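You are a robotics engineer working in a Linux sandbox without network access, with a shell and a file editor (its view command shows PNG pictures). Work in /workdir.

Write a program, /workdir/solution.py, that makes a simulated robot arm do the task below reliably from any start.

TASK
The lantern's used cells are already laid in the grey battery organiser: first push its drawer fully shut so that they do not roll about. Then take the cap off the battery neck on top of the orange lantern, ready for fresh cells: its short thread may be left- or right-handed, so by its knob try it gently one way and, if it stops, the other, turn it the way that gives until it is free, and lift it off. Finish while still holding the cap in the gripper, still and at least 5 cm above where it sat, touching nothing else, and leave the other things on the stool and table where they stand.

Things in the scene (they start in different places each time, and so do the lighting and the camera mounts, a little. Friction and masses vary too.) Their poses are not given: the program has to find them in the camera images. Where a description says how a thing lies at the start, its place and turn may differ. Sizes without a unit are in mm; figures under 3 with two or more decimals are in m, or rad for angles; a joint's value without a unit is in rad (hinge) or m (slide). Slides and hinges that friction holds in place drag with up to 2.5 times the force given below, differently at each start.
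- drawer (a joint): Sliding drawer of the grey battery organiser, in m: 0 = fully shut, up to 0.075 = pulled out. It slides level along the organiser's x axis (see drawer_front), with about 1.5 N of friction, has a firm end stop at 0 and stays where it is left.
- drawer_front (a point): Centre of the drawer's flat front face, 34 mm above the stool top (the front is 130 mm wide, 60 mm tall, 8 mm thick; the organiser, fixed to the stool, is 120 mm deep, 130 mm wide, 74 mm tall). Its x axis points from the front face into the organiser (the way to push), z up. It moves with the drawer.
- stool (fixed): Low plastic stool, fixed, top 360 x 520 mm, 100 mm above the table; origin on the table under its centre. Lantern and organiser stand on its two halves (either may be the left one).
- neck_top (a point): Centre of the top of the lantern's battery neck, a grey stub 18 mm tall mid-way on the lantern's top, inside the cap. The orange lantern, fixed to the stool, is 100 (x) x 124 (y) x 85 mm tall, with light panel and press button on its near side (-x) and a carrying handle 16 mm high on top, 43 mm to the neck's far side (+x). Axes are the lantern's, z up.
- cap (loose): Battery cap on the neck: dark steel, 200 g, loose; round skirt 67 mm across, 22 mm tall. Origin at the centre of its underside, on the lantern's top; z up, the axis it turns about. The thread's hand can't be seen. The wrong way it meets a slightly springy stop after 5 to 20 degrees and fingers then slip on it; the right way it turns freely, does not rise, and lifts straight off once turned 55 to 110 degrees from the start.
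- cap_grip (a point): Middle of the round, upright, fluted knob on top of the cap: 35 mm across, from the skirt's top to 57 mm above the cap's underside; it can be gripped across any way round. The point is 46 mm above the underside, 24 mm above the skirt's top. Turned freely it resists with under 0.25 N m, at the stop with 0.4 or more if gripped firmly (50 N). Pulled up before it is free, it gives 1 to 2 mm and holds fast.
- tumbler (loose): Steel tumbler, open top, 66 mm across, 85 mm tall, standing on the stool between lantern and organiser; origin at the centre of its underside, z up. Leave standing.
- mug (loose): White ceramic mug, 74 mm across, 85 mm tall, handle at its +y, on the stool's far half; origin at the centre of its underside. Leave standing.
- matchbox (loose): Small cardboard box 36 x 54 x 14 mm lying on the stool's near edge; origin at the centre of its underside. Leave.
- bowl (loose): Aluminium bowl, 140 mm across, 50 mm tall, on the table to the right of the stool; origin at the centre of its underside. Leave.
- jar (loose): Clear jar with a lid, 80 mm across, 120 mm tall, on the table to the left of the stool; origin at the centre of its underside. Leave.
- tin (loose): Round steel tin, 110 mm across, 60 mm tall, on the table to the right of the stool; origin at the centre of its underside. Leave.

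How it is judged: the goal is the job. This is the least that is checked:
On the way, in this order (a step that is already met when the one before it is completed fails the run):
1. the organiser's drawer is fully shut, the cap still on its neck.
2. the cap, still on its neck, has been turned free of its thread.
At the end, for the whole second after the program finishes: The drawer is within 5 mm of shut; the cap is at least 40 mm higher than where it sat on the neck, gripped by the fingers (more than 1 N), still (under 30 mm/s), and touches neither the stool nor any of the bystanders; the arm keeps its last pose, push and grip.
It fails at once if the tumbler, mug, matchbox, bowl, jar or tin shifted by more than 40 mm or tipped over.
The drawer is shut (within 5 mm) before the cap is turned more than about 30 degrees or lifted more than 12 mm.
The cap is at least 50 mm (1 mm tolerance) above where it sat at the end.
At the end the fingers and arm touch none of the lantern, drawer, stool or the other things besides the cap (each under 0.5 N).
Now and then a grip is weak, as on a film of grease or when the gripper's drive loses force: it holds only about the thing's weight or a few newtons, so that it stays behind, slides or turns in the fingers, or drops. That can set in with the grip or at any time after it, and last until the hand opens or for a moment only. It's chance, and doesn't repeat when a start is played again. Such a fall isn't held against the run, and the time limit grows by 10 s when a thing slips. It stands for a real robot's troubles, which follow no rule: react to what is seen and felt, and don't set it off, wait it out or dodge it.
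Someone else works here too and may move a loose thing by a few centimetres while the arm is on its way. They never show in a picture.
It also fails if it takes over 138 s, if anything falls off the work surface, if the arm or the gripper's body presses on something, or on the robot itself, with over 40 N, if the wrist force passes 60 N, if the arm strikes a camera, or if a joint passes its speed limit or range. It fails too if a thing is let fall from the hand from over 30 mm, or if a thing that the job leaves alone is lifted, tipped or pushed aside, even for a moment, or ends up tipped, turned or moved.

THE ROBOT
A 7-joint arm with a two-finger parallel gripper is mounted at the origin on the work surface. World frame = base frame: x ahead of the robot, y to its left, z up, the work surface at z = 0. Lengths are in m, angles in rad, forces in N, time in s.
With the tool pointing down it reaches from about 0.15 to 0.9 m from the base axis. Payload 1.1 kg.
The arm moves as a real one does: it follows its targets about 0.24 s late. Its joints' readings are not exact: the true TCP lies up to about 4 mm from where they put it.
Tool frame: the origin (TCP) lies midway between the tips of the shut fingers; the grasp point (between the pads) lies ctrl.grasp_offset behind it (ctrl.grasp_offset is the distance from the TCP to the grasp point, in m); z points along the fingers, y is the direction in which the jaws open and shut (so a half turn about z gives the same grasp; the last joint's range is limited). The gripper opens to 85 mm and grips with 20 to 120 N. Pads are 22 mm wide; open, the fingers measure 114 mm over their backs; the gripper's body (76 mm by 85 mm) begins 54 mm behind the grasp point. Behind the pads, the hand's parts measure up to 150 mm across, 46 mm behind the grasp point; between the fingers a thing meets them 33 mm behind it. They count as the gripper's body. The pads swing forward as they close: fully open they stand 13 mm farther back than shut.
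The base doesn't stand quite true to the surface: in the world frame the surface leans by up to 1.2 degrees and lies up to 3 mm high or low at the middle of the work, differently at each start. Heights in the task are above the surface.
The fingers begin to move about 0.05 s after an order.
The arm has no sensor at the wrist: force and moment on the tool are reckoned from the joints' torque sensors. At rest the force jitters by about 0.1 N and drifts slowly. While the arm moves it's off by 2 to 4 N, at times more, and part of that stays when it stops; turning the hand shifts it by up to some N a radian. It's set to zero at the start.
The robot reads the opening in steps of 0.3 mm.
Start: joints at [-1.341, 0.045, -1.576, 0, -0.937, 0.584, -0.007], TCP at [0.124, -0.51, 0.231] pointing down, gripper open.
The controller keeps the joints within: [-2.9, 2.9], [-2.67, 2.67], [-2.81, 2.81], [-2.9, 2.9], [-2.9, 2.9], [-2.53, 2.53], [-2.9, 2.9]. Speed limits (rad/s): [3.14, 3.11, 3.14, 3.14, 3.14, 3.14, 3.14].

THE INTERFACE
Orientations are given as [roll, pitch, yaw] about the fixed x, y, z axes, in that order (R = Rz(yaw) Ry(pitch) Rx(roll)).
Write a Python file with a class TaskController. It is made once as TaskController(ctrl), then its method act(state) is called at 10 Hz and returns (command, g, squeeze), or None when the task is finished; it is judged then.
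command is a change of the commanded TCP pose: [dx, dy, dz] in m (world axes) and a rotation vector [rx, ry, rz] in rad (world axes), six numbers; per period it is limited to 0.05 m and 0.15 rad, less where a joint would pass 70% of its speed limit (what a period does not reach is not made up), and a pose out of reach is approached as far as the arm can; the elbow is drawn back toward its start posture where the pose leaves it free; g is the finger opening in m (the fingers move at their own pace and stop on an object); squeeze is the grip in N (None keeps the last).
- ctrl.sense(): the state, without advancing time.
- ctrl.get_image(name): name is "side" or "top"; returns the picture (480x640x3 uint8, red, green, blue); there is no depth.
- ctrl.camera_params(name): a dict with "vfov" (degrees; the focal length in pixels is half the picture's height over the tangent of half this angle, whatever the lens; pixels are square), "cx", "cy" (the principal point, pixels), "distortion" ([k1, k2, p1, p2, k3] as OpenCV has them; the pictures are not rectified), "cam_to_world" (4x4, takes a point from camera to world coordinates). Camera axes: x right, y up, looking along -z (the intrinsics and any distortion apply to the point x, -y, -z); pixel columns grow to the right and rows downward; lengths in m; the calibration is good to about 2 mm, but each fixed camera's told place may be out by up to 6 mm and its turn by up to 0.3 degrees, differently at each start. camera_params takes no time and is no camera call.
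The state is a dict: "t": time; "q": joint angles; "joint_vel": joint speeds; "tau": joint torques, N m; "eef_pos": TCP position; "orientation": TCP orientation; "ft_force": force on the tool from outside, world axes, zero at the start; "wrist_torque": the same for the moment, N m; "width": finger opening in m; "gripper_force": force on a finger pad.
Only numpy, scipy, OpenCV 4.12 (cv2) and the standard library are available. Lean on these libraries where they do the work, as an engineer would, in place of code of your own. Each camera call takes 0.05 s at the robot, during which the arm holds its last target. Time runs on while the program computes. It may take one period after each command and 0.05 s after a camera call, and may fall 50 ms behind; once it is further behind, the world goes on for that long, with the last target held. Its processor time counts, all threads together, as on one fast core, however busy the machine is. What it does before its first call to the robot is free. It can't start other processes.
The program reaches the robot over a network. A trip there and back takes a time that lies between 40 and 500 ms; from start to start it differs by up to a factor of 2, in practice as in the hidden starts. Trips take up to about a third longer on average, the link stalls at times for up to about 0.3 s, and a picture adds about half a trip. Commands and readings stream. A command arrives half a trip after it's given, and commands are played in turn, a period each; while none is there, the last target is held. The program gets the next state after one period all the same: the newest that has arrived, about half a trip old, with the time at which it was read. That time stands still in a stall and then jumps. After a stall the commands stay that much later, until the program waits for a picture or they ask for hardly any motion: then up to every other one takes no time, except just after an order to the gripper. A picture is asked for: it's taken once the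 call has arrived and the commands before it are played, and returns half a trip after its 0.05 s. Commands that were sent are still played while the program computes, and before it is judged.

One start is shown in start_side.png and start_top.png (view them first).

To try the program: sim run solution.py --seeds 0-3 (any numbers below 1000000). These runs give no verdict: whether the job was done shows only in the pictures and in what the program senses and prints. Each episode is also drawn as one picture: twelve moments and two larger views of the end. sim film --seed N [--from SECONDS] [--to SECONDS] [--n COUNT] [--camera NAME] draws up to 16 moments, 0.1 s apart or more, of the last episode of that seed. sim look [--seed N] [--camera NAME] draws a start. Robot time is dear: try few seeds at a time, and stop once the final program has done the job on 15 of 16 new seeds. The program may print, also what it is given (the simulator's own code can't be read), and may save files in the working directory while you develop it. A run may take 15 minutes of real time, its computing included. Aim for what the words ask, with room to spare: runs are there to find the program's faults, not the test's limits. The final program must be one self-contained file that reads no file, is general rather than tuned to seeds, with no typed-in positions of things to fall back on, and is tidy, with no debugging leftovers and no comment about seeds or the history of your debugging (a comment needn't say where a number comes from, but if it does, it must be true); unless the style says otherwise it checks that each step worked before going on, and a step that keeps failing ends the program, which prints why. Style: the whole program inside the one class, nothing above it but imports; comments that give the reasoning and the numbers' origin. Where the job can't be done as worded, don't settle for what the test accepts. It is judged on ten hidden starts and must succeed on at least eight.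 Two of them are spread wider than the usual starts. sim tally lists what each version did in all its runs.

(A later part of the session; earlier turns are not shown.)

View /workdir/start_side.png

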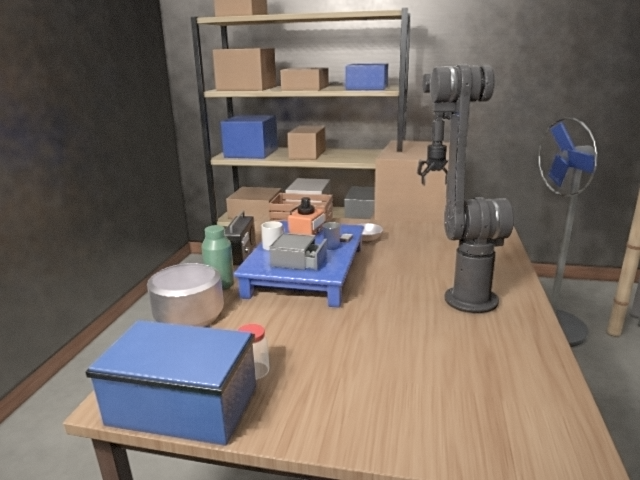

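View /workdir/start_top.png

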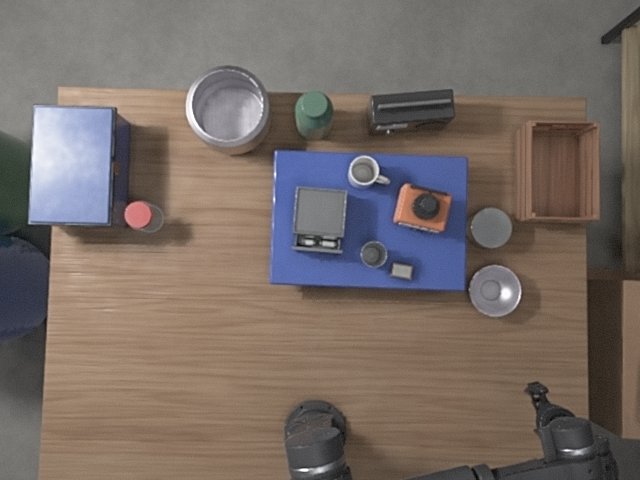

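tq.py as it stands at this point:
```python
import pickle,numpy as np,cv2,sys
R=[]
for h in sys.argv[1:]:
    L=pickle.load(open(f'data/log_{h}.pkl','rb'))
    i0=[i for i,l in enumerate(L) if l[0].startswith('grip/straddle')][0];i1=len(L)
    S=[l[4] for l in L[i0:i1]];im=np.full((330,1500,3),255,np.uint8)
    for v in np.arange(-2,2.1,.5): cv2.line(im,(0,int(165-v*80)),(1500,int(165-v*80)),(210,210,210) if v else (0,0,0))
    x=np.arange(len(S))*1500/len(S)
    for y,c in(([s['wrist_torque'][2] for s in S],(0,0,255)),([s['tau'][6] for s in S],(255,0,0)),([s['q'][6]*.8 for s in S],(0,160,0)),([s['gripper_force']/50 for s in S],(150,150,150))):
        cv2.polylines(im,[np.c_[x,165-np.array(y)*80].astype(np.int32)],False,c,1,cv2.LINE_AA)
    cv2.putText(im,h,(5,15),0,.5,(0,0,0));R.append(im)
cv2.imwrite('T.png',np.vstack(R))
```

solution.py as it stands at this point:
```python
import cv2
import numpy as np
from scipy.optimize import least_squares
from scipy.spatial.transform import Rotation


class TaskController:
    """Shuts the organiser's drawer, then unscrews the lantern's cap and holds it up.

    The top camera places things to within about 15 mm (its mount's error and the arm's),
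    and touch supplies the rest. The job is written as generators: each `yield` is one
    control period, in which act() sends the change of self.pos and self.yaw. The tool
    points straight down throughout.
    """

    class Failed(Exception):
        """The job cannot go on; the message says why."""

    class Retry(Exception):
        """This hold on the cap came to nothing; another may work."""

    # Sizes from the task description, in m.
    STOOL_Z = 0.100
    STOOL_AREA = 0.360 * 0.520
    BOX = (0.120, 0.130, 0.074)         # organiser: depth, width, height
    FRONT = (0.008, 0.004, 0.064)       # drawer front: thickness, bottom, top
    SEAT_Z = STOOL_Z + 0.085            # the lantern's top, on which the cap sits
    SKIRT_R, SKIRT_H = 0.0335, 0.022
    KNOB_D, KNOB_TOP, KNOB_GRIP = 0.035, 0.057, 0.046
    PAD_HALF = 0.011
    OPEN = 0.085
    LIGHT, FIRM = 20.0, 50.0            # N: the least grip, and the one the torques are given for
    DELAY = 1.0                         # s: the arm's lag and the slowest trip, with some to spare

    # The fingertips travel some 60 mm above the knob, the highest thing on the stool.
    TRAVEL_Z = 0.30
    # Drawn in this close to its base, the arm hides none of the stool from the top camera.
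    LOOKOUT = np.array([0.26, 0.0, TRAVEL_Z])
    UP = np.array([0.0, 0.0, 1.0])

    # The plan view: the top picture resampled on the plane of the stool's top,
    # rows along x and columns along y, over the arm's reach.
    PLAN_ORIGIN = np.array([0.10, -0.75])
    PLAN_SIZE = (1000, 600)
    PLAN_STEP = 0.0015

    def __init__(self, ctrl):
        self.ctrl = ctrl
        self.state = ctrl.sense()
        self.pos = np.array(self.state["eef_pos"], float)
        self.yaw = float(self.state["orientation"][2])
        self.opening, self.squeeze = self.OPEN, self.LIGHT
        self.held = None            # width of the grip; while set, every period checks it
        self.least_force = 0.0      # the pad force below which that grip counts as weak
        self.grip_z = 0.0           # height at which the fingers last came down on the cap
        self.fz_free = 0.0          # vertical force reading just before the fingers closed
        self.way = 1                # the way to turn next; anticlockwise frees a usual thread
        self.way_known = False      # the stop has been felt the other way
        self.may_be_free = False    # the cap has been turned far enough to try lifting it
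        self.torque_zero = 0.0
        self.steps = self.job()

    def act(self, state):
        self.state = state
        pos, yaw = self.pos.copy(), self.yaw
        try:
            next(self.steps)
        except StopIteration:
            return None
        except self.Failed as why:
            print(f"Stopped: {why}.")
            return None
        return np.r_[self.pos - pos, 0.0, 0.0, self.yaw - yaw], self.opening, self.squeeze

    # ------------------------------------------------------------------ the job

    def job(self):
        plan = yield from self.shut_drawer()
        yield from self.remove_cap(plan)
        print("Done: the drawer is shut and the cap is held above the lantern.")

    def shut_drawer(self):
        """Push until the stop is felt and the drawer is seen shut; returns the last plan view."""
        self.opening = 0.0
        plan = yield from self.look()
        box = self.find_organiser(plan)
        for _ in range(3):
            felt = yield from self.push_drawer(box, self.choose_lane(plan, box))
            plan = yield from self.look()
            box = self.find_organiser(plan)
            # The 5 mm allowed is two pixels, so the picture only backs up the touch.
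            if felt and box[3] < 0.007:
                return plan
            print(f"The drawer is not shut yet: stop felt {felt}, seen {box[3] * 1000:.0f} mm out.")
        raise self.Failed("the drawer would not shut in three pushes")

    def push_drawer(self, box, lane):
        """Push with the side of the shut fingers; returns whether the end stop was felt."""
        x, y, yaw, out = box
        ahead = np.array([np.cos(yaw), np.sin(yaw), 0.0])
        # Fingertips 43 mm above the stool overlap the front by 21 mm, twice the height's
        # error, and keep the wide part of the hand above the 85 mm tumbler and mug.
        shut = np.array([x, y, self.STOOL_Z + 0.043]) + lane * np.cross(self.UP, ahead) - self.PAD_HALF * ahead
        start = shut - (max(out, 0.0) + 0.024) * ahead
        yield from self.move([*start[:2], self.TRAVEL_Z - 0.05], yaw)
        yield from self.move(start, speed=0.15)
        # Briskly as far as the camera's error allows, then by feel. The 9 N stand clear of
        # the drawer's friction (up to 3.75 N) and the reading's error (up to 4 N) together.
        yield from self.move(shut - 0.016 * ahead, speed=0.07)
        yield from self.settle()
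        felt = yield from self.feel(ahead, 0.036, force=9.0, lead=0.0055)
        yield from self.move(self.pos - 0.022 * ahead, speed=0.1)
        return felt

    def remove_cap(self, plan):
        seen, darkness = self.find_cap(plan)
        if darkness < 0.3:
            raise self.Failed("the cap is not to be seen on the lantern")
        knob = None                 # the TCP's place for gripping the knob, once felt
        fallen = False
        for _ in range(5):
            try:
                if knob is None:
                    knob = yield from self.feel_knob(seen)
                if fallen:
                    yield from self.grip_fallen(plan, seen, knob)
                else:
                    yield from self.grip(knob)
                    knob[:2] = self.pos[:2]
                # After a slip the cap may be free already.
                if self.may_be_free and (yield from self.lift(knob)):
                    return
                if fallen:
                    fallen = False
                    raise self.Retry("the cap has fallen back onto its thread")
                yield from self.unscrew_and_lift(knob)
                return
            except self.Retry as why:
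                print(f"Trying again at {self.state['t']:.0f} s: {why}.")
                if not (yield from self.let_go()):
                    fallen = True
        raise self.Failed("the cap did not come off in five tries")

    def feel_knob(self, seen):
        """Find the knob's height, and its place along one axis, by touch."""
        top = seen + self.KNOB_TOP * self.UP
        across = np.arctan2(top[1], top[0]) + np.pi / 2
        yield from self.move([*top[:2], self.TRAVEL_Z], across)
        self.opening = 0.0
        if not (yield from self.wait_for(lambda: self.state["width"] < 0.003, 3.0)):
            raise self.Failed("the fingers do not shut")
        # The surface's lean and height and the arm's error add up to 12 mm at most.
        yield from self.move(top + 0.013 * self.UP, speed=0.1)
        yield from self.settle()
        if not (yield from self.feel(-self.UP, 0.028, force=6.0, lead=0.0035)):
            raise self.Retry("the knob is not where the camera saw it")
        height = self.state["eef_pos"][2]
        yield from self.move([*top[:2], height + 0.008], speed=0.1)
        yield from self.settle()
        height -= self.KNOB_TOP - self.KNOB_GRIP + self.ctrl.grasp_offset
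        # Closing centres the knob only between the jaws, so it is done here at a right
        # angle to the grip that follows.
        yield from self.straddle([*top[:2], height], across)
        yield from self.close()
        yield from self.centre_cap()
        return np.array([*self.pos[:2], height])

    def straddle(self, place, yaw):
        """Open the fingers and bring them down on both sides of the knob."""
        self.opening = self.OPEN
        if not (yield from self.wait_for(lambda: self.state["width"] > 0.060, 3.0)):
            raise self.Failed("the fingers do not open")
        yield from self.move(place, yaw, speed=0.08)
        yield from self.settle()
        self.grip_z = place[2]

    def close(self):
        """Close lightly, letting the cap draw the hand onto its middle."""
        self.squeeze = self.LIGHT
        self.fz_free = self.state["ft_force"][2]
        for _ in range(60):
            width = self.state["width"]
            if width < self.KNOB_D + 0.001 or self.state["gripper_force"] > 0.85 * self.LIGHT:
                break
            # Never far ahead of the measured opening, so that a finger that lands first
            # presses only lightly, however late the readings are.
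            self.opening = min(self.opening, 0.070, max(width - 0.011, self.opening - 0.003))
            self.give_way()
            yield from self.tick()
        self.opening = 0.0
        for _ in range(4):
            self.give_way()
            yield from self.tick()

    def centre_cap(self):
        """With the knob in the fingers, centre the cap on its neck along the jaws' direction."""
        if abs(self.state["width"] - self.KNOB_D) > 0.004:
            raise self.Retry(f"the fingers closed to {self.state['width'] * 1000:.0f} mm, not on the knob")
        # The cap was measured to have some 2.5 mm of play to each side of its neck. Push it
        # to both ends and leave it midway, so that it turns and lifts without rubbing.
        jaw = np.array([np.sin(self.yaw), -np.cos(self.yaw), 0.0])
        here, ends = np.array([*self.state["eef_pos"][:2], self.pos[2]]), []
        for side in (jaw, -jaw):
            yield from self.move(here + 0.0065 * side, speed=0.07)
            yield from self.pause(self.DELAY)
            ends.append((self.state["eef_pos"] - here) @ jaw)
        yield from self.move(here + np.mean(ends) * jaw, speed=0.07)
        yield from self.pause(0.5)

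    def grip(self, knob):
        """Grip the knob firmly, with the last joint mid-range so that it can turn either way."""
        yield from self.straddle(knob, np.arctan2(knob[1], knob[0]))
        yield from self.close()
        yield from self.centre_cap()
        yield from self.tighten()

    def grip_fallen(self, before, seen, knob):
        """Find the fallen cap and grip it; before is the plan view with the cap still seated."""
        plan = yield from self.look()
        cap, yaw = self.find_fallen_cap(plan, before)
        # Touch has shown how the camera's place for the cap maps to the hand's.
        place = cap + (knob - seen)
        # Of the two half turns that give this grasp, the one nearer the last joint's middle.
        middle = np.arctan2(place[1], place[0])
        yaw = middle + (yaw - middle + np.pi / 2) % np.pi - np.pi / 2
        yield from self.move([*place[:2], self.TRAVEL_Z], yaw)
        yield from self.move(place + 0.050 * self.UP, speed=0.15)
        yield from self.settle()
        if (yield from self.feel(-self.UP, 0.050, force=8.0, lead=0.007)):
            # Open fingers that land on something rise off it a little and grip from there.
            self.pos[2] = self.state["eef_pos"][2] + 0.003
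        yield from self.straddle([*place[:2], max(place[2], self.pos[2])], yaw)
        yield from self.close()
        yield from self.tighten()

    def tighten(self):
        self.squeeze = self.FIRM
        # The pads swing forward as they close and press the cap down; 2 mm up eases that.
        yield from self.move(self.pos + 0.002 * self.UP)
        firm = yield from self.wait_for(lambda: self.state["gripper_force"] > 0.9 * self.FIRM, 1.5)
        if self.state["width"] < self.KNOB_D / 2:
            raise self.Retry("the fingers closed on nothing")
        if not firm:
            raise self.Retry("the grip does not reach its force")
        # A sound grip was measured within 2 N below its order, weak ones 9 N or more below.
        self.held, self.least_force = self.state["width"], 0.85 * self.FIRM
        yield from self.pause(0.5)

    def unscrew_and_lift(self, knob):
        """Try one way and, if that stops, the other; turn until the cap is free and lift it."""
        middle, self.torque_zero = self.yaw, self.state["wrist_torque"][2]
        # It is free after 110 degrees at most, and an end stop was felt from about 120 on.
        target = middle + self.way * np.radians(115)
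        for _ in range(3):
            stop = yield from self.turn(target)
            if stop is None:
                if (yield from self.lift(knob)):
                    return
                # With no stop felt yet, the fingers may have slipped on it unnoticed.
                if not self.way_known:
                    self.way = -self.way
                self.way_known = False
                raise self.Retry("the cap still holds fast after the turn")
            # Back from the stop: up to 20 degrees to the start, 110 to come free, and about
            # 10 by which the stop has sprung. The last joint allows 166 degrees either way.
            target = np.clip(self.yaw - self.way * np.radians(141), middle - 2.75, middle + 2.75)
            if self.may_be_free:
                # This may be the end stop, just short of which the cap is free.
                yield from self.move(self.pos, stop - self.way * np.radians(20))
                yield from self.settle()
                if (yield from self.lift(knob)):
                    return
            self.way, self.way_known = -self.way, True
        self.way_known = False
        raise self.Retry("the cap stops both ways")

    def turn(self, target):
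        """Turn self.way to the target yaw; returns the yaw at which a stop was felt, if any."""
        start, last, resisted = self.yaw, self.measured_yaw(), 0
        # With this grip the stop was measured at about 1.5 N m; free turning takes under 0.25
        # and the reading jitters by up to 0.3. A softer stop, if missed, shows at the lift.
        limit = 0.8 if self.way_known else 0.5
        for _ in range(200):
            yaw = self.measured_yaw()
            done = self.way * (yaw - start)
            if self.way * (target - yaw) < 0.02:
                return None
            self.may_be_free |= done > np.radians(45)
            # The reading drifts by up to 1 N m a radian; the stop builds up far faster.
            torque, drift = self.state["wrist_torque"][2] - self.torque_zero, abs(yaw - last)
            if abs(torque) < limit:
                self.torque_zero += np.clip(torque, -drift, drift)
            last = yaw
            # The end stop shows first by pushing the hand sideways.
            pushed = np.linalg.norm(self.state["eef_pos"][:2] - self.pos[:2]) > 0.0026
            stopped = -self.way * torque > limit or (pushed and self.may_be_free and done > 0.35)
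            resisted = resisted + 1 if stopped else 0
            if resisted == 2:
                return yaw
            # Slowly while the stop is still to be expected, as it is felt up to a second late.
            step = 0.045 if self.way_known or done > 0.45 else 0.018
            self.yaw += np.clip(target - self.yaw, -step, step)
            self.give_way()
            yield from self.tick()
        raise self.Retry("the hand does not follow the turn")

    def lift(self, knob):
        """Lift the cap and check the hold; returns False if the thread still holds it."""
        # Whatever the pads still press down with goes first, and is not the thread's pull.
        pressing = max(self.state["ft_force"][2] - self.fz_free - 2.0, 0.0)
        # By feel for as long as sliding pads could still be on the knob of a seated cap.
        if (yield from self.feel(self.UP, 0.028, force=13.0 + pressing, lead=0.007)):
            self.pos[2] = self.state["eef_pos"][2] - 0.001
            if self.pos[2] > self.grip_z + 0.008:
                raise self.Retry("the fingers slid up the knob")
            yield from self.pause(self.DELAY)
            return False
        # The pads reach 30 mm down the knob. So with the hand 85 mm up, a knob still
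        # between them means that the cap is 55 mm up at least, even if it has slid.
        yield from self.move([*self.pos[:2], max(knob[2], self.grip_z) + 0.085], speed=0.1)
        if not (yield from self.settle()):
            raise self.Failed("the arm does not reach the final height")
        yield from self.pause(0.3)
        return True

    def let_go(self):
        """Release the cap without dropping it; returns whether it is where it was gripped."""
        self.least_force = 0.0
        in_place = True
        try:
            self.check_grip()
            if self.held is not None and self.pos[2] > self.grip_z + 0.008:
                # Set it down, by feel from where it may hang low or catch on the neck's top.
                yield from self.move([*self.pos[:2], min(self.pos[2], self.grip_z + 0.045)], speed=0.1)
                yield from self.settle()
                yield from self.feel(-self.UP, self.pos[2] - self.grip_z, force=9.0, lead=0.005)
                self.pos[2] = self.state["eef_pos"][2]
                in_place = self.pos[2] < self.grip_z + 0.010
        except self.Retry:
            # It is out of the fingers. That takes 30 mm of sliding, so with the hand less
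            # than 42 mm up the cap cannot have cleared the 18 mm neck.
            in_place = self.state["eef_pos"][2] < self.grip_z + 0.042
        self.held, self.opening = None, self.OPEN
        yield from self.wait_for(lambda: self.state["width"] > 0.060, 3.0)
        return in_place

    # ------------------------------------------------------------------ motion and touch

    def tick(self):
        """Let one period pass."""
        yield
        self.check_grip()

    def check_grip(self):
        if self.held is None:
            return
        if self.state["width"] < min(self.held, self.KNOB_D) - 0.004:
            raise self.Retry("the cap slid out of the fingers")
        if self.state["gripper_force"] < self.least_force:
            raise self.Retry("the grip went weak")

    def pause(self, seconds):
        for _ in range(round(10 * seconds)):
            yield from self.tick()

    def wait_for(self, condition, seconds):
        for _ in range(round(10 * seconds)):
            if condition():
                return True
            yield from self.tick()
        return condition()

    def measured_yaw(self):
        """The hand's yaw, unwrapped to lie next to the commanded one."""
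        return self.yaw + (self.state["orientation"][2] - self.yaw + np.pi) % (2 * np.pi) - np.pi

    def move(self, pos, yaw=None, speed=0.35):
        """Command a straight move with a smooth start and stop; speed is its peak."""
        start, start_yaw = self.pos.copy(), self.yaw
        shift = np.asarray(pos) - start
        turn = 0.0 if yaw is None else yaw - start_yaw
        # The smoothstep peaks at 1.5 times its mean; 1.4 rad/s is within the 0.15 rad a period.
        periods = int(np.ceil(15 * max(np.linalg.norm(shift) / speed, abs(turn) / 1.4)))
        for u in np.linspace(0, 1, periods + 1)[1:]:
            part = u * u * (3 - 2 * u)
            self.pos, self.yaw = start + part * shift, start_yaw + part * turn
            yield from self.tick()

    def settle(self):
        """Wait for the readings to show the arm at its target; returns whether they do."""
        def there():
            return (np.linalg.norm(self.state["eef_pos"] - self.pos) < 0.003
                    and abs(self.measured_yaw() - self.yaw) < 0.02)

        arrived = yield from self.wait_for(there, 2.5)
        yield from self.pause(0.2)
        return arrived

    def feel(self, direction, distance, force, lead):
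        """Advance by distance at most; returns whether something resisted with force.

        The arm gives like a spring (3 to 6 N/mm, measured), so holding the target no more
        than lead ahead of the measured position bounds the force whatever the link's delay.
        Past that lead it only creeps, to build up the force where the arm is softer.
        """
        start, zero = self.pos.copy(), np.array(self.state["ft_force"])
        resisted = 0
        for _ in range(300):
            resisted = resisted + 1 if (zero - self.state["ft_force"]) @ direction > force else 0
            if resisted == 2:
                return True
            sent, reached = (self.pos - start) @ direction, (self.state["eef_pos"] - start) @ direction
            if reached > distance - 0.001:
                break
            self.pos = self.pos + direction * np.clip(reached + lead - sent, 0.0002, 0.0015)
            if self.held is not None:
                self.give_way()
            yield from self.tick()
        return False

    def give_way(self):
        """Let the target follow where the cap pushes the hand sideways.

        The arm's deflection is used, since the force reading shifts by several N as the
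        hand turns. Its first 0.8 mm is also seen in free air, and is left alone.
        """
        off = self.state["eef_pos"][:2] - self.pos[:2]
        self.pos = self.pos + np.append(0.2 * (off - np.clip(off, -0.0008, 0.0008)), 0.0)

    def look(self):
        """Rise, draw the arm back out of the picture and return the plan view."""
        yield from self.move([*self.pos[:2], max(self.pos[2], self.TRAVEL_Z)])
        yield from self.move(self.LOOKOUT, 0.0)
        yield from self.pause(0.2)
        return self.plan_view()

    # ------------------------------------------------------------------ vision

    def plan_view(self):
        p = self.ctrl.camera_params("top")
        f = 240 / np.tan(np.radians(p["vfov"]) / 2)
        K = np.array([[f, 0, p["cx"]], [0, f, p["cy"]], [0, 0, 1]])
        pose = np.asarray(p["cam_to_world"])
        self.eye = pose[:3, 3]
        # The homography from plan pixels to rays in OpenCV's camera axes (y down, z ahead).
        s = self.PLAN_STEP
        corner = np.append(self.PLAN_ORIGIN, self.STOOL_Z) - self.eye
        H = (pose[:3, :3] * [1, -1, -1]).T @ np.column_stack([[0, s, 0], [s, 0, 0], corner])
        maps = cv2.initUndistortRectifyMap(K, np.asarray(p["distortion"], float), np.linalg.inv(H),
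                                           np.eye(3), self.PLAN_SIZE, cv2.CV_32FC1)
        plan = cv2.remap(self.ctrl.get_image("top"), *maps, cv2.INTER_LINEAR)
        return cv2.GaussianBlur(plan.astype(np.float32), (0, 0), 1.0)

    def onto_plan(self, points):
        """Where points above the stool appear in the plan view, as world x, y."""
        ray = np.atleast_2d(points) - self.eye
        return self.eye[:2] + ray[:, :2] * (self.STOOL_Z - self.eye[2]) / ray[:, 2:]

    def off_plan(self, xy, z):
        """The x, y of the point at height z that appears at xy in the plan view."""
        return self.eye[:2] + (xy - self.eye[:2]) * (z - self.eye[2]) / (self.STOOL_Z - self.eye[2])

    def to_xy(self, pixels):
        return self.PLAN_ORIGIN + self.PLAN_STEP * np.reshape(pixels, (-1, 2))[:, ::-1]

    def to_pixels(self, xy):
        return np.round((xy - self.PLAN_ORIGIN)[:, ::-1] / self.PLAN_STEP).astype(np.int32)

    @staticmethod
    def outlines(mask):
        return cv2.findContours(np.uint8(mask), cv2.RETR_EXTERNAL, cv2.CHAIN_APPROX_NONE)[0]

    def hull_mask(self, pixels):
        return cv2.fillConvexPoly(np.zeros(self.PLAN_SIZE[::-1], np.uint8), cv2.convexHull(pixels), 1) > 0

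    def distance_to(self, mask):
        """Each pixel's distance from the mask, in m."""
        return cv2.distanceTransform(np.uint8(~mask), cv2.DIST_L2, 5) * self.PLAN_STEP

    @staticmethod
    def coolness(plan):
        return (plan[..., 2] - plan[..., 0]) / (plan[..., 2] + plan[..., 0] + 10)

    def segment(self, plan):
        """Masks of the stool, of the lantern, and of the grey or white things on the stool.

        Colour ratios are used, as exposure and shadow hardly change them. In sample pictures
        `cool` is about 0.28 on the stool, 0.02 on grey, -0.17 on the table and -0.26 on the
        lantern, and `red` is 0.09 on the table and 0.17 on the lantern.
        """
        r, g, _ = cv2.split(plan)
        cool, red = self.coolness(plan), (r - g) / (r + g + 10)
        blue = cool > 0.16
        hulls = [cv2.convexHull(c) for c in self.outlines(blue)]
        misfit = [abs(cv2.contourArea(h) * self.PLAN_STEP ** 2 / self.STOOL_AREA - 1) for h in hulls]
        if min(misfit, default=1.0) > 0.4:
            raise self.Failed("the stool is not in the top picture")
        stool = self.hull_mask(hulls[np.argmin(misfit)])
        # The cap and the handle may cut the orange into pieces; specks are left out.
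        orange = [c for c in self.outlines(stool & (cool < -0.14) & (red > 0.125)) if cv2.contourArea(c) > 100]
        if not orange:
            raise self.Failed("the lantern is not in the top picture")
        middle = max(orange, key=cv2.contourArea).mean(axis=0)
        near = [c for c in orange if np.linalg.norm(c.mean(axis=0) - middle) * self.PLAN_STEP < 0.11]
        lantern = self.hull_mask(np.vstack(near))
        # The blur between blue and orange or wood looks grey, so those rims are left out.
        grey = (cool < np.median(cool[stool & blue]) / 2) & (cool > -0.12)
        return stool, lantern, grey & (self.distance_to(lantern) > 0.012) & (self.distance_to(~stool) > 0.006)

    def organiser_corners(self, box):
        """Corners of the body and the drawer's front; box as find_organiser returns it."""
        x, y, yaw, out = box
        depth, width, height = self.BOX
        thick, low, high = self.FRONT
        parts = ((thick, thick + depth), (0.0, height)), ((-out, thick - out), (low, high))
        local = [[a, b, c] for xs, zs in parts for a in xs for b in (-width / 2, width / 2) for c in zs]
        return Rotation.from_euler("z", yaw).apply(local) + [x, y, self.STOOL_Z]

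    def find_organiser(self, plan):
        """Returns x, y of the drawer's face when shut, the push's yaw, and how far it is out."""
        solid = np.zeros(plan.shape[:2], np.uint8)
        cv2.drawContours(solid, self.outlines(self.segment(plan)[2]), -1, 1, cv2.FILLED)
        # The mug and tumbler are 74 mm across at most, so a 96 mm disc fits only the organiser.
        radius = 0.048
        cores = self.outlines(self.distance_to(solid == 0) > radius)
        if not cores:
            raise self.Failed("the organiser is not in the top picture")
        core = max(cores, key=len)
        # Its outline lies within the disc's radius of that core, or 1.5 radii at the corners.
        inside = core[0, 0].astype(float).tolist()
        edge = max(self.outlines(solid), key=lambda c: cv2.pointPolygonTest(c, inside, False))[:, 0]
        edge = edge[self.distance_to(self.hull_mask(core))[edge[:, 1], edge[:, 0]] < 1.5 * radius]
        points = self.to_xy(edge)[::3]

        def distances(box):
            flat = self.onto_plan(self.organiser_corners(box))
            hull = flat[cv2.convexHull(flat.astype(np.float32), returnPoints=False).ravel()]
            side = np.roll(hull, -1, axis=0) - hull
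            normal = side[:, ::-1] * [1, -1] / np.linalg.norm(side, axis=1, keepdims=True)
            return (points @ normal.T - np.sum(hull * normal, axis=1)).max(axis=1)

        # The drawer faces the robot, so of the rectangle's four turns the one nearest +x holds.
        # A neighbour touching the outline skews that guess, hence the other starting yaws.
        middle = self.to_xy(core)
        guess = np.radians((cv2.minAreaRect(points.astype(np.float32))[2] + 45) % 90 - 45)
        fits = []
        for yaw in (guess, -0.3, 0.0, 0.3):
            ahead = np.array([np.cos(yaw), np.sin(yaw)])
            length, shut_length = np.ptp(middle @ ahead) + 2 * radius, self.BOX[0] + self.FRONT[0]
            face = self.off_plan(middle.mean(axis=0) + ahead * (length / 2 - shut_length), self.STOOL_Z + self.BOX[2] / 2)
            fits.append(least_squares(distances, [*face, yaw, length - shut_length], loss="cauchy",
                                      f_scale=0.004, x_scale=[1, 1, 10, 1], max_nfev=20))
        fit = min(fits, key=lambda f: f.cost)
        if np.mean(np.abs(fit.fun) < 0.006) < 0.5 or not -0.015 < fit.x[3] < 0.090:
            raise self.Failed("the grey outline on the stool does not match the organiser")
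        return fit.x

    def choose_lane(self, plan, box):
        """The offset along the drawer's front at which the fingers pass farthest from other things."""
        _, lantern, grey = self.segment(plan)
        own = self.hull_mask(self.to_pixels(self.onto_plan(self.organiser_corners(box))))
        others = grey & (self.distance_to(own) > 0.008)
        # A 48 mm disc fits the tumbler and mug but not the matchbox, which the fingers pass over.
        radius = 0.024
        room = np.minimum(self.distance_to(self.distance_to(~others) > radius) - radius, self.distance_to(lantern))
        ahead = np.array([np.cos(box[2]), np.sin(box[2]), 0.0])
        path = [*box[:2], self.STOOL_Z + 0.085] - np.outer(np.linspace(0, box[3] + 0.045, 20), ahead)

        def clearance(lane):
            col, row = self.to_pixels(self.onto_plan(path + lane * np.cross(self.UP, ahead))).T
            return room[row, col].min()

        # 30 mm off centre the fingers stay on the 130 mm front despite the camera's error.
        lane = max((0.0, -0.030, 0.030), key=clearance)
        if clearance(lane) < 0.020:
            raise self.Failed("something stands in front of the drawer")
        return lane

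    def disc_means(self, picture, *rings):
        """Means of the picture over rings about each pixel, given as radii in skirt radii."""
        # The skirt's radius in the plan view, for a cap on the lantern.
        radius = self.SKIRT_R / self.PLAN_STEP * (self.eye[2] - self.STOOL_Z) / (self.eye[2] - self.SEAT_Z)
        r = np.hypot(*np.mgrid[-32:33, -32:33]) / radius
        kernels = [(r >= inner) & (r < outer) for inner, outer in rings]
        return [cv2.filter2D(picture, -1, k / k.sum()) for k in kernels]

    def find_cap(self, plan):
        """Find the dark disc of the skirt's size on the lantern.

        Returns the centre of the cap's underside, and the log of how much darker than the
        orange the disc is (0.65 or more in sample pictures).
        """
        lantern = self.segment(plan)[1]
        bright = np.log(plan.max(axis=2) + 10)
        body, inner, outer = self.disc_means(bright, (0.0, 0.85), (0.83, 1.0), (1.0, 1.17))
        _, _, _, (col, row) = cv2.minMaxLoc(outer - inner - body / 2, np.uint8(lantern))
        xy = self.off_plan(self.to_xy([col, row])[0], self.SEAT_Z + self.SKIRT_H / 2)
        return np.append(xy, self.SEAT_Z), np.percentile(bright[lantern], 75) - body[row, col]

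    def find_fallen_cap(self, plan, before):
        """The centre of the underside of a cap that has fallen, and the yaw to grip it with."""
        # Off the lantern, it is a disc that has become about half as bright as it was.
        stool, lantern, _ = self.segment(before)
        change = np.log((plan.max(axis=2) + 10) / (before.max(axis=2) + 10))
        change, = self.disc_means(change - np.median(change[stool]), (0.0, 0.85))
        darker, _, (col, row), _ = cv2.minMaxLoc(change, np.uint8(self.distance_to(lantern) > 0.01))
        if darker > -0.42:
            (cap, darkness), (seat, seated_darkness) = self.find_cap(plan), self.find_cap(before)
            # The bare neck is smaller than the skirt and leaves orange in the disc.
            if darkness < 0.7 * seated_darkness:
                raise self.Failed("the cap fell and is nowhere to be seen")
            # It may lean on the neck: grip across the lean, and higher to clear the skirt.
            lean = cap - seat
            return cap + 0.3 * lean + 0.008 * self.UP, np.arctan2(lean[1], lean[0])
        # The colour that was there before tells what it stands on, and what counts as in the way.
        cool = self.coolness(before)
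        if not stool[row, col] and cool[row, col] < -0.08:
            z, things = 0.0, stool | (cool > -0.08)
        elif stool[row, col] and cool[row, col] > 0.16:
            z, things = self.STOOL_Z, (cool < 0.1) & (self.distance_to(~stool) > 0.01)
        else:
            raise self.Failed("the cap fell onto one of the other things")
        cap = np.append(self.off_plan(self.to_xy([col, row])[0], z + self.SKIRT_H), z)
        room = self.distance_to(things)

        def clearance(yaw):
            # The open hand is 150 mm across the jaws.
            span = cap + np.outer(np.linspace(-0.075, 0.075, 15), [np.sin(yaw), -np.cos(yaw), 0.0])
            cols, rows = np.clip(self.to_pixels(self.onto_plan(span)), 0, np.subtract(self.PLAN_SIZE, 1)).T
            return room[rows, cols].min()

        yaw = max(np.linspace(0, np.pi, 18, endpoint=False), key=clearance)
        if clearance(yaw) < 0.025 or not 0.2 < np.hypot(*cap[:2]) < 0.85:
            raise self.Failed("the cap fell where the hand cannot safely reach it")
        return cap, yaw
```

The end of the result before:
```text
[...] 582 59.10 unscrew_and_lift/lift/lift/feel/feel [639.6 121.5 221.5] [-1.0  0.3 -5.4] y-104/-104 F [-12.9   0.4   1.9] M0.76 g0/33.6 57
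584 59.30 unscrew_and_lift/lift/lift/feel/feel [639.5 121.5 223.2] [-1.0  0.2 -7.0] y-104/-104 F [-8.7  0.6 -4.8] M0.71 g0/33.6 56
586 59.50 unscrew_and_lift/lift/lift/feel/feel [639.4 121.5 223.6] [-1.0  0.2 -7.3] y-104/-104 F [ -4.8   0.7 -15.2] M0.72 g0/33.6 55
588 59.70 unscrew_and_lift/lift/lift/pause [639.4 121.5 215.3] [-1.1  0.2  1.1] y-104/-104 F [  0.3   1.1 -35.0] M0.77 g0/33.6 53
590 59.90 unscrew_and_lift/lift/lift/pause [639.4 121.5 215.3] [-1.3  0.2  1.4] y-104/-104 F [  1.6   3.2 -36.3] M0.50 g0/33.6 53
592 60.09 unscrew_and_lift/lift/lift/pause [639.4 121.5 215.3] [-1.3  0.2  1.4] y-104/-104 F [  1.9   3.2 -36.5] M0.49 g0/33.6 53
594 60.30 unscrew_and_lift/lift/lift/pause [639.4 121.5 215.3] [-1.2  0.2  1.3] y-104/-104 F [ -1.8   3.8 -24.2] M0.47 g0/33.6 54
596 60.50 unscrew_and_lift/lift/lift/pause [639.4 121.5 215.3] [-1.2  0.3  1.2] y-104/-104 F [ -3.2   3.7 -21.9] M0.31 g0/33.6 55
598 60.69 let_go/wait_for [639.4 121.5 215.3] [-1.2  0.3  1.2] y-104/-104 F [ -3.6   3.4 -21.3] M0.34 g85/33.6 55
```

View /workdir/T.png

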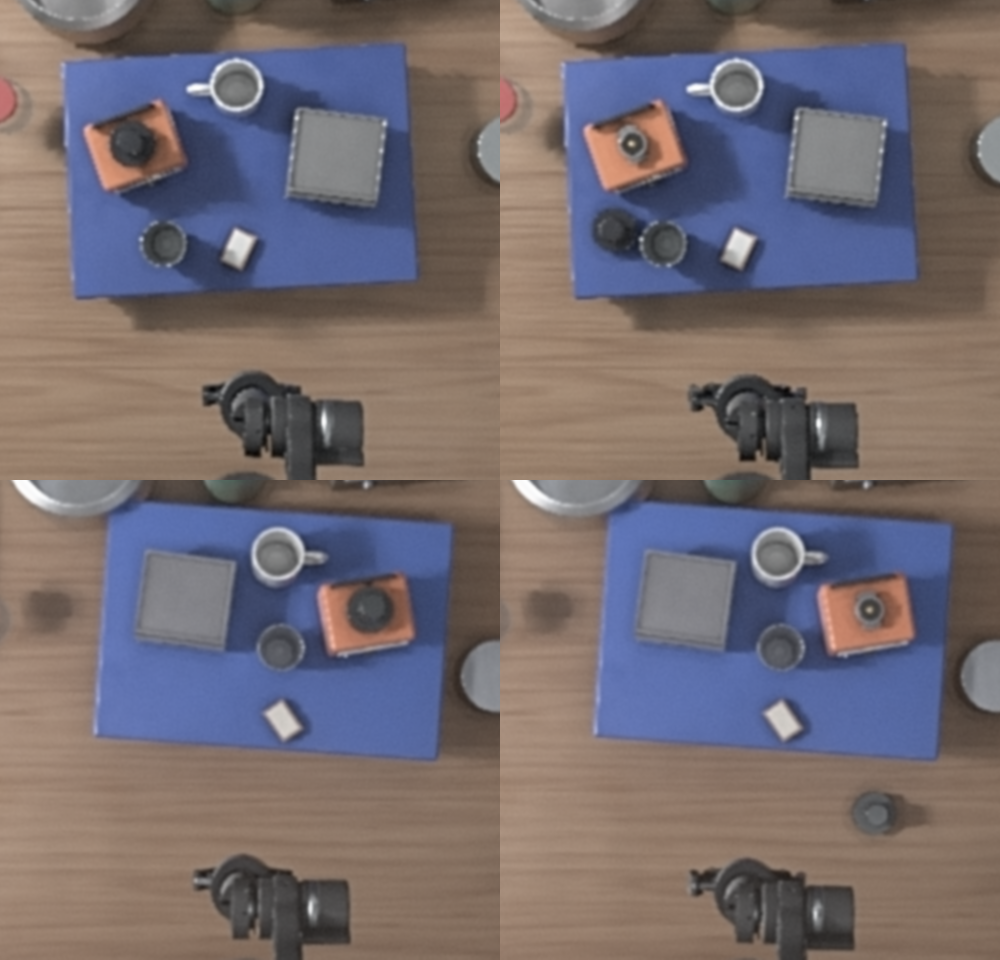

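```bash
cd /workdir; cat > tq.py <<'E'
import pickle,numpy as np,cv2,sys,glob
R=[]
for f in sorted(glob.glob('data/log_*.pkl')):
    L=pickle.load(open(f,'rb'))
    I=[i for i,l in enumerate(L) if 'turn' in l[0]]
    if not I: continue
    I=I[:130];im=np.full((200,800,3),255,np.uint8)
    for v in np.arange(-.5,2.1,.5): cv2.line(im,(0,int(160-v*80)),(800,int(160-v*80)),(210,210,210) if v else (0,0,0))
    A=[];
    for k,i in enumerate(I):
        s=L[i][4];w=np.r_[s['ft_force'][:2]/20,s['wrist_torque'][2]]
        if k==0 or i-I[k-1]>1: z=w.copy();q=s['q'][6]
        d=abs(s['q'][6]-q);q=s['q'][6];e=w-z
        z+=np.clip(e,-d*np.array([.5,.5,1]),d*np.array([.5,.5,1]))
        A.append((abs(e[2]),np.linalg.norm(e[:2]),np.linalg.norm((s['eef_pos']-L[i][1])[:2])*200,abs(q)*.5))
    A=np.array(A);x=np.arange(len(A))*6
    for j,c in enumerate([(0,0,255),(255,0,0),(200,0,200),(0,160,0)]):
        cv2.polylines(im,[np.c_[x,160-A[:,j]*80].astype(np.int32)],False,c,1,cv2.LINE_AA)
    cv2.putText(im,f[9:15],(5,15),0,.5,(0,0,0));R.append(im)
if len(R)%2:R.append(R[0]*0)
cv2.imwrite('T.png',np.vstack([np.hstack(R[i:i+2]) for i in range(0,len(R),2)]))
E
python3 tq.py
```

View /workdir/T.png

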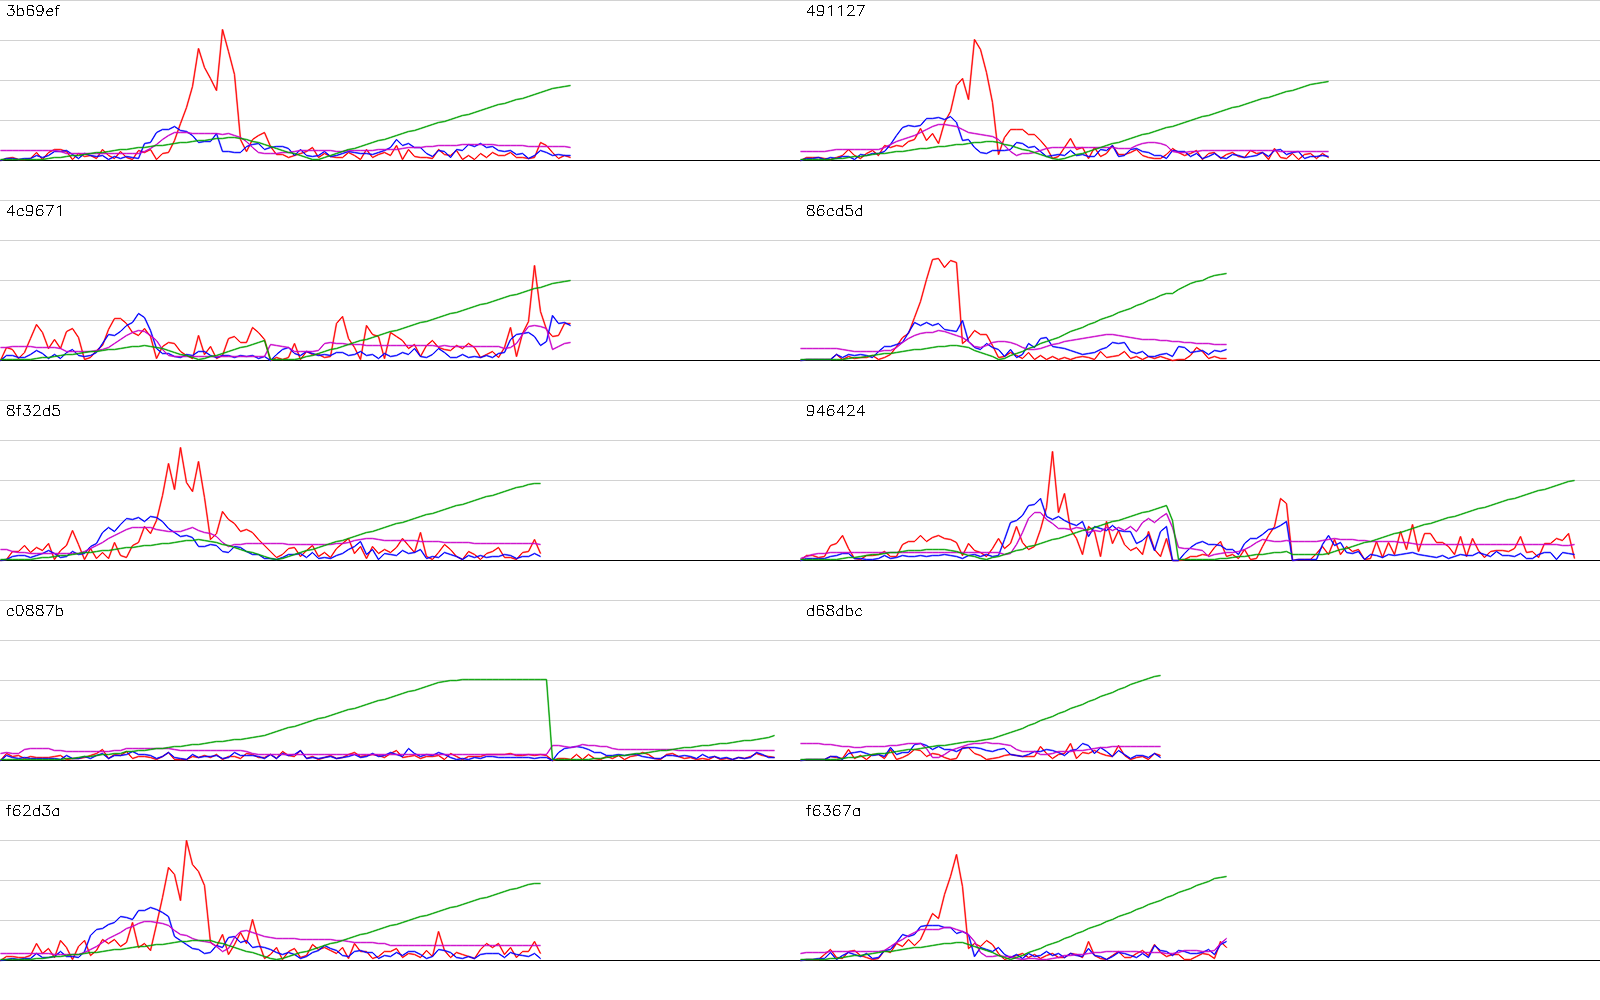

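```bash
cd /workdir; python3 - <<'E'
s=open('solution.py').read()
def sub(a,b,new):
    global s
    i=s.index(a);j=s.index(b,i);s=s[:i]+new+s[j:]
def rep(a,b):
    global s
    assert s.count(a)==1,a
    s=s.replace(a,b)
rep("""        self.torque_zero = 0.0
""","""        self.disturbed = False      # the cap no longer stands at its starting angle
        self.load_zero = None       # what turning_load() reads while the cap turns freely
""")
sub("    def unscrew_and_lift","        # The pads reach 30 mm",'''    def unscrew_and_lift(self, knob):
        """Try one way and, if that stops, the other; turn until the cap is free and lift it."""
        middle, self.load_zero = self.yaw, self.turning_load()
        from_start, self.disturbed = not self.disturbed, True
        # It is free after 110 degrees at most, and an end stop was felt from about 120 on.
        full_turn = np.radians(115)
        target = middle + self.way * full_turn
        for stroke in range(3):
            stop = yield from self.turn(target, leaving_stop=stroke > 0)
            if stop is None:
                if (yield from self.lift(knob)):
                    return
                # With no stop felt yet, the fingers may have slipped on it unnoticed.
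                if not self.way_known:
                    self.way = -self.way
                self.way_known = False
                raise self.Retry("the cap still holds fast after the turn")
            if from_start and stroke == 0:
                target = middle - self.way * full_turn
            else:
                # The start is lost, so count from the stop: pressed home, it was measured
                # 15 to 30 degrees from the start. The last joint allows 2.9 rad either way.
                target = np.clip(self.yaw - self.way * np.radians(143), middle - 2.75, middle + 2.75)
            if self.may_be_free:
                # This may be the end stop, just short of which the cap is free.
                yield from self.move(self.pos, stop - self.way * np.radians(13))
                yield from self.settle()
                if (yield from self.lift(knob)):
                    return
            self.way, self.way_known = -self.way, True
        self.way_known = False
        raise self.Retry("the cap stops both ways")

    def turning_load(self):
        """Sideways force (x, y) and torque on the hand, in N m with 20 N counted as 1.

        Both matter: in trials a stop first pushed the cap sideways with 8 to 15 N, and
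        the torque rose to about 1.5 N m only some degrees later.
        """
        return np.append(np.asarray(self.state["ft_force"][:2]) / 20, self.state["wrist_torque"][2])

    def turn(self, target, leaving_stop):
        """Turn self.way to the target yaw; returns the yaw at which a stop was felt, if any."""
        start, last, resisted = self.yaw, self.measured_yaw(), 0
        # Free turning, with the readings' jitter, was measured at up to about 0.6. More is
        # allowed once the stop is known to lie the other way.
        limit = 0.85 if self.way_known else 0.7
        for _ in range(200):
            yaw = self.measured_yaw()
            done = self.way * (yaw - start)
            if self.way * (target - yaw) < 0.02:
                return None
            self.may_be_free |= done > np.radians(45)
            load = self.turning_load() - self.load_zero
            resistance = np.linalg.norm(load[:2]) - self.way * load[2]
            # The stop just left still loads the hand for the first 20 degrees.
            if done > np.radians(20) or not leaving_stop:
                resisted = resisted + 1 if resistance > limit else 0
                # The readings drift as the hand turns, by up to 10 N and 1 N m a radian;
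                # the zero follows that fast, and a stop builds up far faster.
                drift = abs(yaw - last) * np.array([0.5, 0.5, 1.0])
                self.load_zero = self.load_zero + np.clip(load, -drift, drift)
            if resisted == 2:
                return yaw
            last = yaw
            # Slowly while the stop is still to be expected, as it is felt up to a second late.
            step = 0.04 if self.way_known or done > np.radians(30) else 0.016
            self.yaw += np.clip(target - self.yaw, -step, step)
            self.give_way()
            yield from self.tick()
        raise self.Retry("the hand does not follow the turn")

    def lift(self, knob):
        """Lift the cap and check the hold; returns False if the thread still holds it."""
        start_z = self.pos[2]
        # 12 N is six times the cap's weight. Whatever the pads still press down with has
        # to go first, and is not the thread's pull.
        pressing = max(self.state["ft_force"][2] - self.fz_free - 2.0, 0.0)
        # By feel for as long as sliding pads could still be on the knob of a seated cap.
        if (yield from self.feel(self.UP, 0.028, force=12.0 + pressing, lead=0.005)):
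            self.pos[2] = max(self.state["eef_pos"][2] - 0.003, start_z - 0.001)
            if self.pos[2] > self.grip_z + 0.008:
                raise self.Retry("the fingers slid up the knob")
            yield from self.pause(self.DELAY)
            return False
''')
sub("        # Off the lantern, it is a disc","        # The colour that was there",'''        (cap, darkness), (seat, seated_darkness) = self.find_cap(plan), self.find_cap(before)
        # The bare neck leaves orange in the disc, and was measured at most 0.65 times as dark.
        if darkness > 0.8 * seated_darkness:
            # It may lean on the neck: grip across the lean, and higher to clear the skirt.
            lean = cap - seat
            return cap + 0.3 * lean + 0.008 * self.UP, np.arctan2(lean[1], lean[0])
        # Off the lantern it is the disc that has darkened most, apart from the exposure's change.
        stool, lantern, _ = self.segment(before)
        change = np.log((plan.max(axis=2) + 10) / (before.max(axis=2) + 10))
        change, = self.disc_means(change - np.median(change[stool]), (0.0, 0.85))
        darker, _, (col, row), _ = cv2.minMaxLoc(change, np.uint8(self.distance_to(lantern) > 0.01))
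        if darker > -0.25:
            raise self.Failed("the cap fell and is nowhere to be seen")
''')
rep("""        plan = yield from self.look()
        cap, yaw""","""        # With the fingers shut, the arm looks the same in both pictures.
        plan = yield from self.look()
        cap, yaw""")
rep("""        self.opening = 0.0
        plan = yield from self.look()
        box""","""        plan = yield from self.look()
        box""")
rep("""        # With the fingers shut, the arm looks the same in both pictures.
""","")
rep('''        """Rise, draw the arm back out of the picture and return the plan view."""
        yield from self.move([*self.pos[:2], max(self.pos[2], self.TRAVEL_Z)])
''','''        """Rise, shut the fingers, draw the arm back from the stool and return the plan view."""
        yield from self.move([*self.pos[:2], max(self.pos[2], self.TRAVEL_Z)])
        self.opening, self.squeeze = 0.0, self.LIGHT
''')
rep("""        yield from self.move([*place[:2], self.TRAVEL_Z], yaw)
        yield from self.move(place + 0.050""","""        self.opening = self.OPEN
        yield from self.move([*place[:2], self.TRAVEL_Z], yaw)
        yield from self.move(place + 0.050""")
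open('solution.py','w').write(s)
w=open('wrap.txt').read()
w=w.replace("def turn(s,a):","def turn(s,a,**k):").replace("super().turn(a)","super().turn(a,**k)").replace("s.T.append(-s.way*(st['wrist_torque'][2]-s.torque_zero))","s.state=st;l=s.turning_load()-(0 if s.load_zero is None else s.load_zero);s.T.append(np.linalg.norm(l[:2])-s.way*l[2])").replace("'tq max %.2f'%max(s.T)","'res2 %.2f'%np.minimum(s.T[1:],s.T[:-1])[(16 if k['leaving_stop'] and len(s.T)>18 else 0):].max()")
open('wrap.txt','w').write(w)
w=open('inj.txt').read()
w=w.replace("def turn(s,a):","def turn(s,a,**k):").replace("super().turn(a)","super().turn(a,**k)").replace("s.yaw+.25)","s.yaw+.25,**k)").replace("[.47,.20]","[.47,-.12]")
open('inj.txt','w').write(w)
E
cat solution.py wrap.txt inj.txt > dbg_inj.py; sim run dbg_inj.py --seeds 5,6,9,10 | grep -v -e lane -e box
```

```text
seed 5: ran (73.68 s, 0.2 s of it while the program computed)
  peaks (forces smoothed over 0.04 s; joint_speed as a share of its limit): {'wrist_N': 26.55, 'joint_speed': 0.41}
  printed:
    feel [ 1.  -0.2  0. ] True t 7.4-10.9 [ 0.5181 -0.1079  0.1437]
    cap [0.6114 0.1766 0.185 ] 0.94
    feel [-0. -0. -1.] True t 17.7-21.5 [0.6114 0.1765 0.2427]
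    close t 28.1-31.3 [ 1.1 -0.2  0. ]
    close t 37.5-40.6 [-0.4  1.9  0. ]
    turn 1 free 13 deg res2 0.09 defl 0.5 gf 49.7 t 43.6
    turn -1 STOP -38 deg res2 1.16 defl 2.8 gf 49.8 t 45.9
    turn 1 STOP 22 deg res2 0.91 defl 1.9 gf 52.7 t 47.5
    Trying again at 48 s: the cap stops both ways.
    close t 52.1-55.3 [-0.1  0.2  0. ]
    turn -1 STOP -17 deg res2 0.79 defl 0.5 gf 49.7 t 58.8
    turn 1 free 142 deg res2 0.27 defl 1.0 gf 50.6 t 65.8
    feel [0. 0. 1.] False t 65.8-69.9 [0.6122 0.1783 0.2421]
    Done: the drawer is shut and the cap is held above the lantern.
    946424 w 33.6 f 52.0
seed 6: ran (67.09 s, 0.18 s of it while the program computed)
  peaks (forces smoothed over 0.04 s; joint_speed as a share of its limit): {'wrist_N': 29.4, 'joint_speed': 0.41}
  printed:
    feel [1.  0.1 0. ] True t 7.4-10.0 [ 0.5453 -0.2139  0.1436]
    cap [0.6389 0.116  0.185 ] 0.91
    feel [-0. -0. -1.] True t 16.6-20.0 [0.639  0.1154 0.2419]
    close t 25.7-28.9 [ 1.5 -0.1  0. ]
    close t 34.2-37.3 [-0.5  3.7  0. ]
    turn 1 STOP 17 deg res2 0.74 defl 1.2 gf 50.7 t 40.4
    Trying again at 43 s: INJECTED mid-turn.
    close t 47.8-51.0 [-0.1  0.4  0. ]
    feel [0. 0. 1.] True t 51.9-52.9 [0.6392 0.1196 0.2149]
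    turn -1 STOP -100 deg res2 0.90 defl 2.1 gf 53.6 t 58.8
    feel [0. 0. 1.] False t 60.2-63.7 [0.6401 0.1202 0.2408]
    Done: the drawer is shut and the cap is held above the lantern.
    4c9671 w 33.6 f 54.9
seed 9: ran (90.68 s, 0.45 s of it while the program computed)
  peaks (forces smoothed over 0.04 s; joint_speed as a share of its limit): {'wrist_N': 25.73, 'joint_speed': 0.41}
  printed:
    feel [ 1.  -0.1  0. ] True t 7.4-10.0 [ 0.4984 -0.1465  0.1437]
    cap [0.5949 0.1646 0.185 ] 0.97
    feel [-0. -0. -1.] True t 16.6-21.6 [0.595  0.1642 0.2381]
    close t 28.2-31.4 [-2.2 -1.   0. ]
    close t 37.6-40.9 [-0.1  0.9  0. ]
    turn 1 STOP 19 deg res2 0.76 defl 2.2 gf 52.5 t 44.5
    turn -1 free -139 deg res2 0.26 defl 0.8 gf 52.4 t 51.2
    feel [0. 0. 1.] False t 51.2-55.0 [0.5939 0.1619 0.2374]
    Trying again at 65 s: the cap slid out of the fingers.
    cap [0.6161 0.166  0.185 ] 0.56
    cap [0.5949 0.1646 0.185 ] 0.97
    fallen (array([ 0.4690322 , -0.11972054,  0.1       ]), np.float64(2.96705972839036))
    feel [-0. -0. -1.] False t 72.0-78.0 [ 0.4668 -0.1203  0.1239]
    feel [0. 0. 1.] False t 82.2-85.9 [ 0.4667 -0.1203  0.1528]
    Done: the drawer is shut and the cap is held above the lantern.
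    491127 w 33.9 f 50.1
seed 10: ran (92.62 s, 0.32 s of it while the program computed)
  peaks (forces smoothed over 0.04 s; joint_speed as a share of its limit): {'wrist_N': 23.95, 'joint_speed': 0.41}
  printed:
    feel [ 1.  -0.1  0. ] True t 7.2-10.7 [0.5672 0.13   0.1436]
    cap [ 0.6136 -0.1719  0.185 ] 0.8
    feel [-0. -0. -1.] True t 17.2-21.5 [ 0.6137 -0.1723  0.2398]
    close t 27.7-30.9 [ 4.1 -1.7  0. ]
    close t 36.9-40.1 [0.4 0.7 0. ]
    turn 1 STOP 18 deg res2 0.71 defl 2.3 gf 49.8 t 43.6
    turn -1 free -138 deg res2 0.27 defl 1.2 gf 51.2 t 50.3
    feel [0. 0. 1.] False t 50.3-54.1 [ 0.6222 -0.1763  0.2396]
    Trying again at 65 s: the cap slid out of the fingers.
    cap [ 0.6136 -0.1775  0.185 ] 0.51
    cap [ 0.6136 -0.1719  0.185 ] 0.8
    fallen (array([ 0.31424201, -0.20815401,  0.        ]), np.float64(0.0))
    feel [-0. -0. -1.] False t 73.6-79.2 [ 0.3221 -0.2102  0.0259]
    feel [0. 0. 1.] False t 83.0-86.5 [ 0.3219 -0.2104  0.0545]
    Done: the drawer is shut and the cap is held above the lantern.
    f62d3a w 33.9 f 49.8
seed 5 drawn, picture: /workdir/pics/film_48_5.png
seed 6 drawn, picture: /workdir/pics/film_48_6.png
seed 9 drawn, picture: /workdir/pics/film_48_9.png
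seed 10 drawn, picture: /workdir/pics/film_48_10.png
4 run
```

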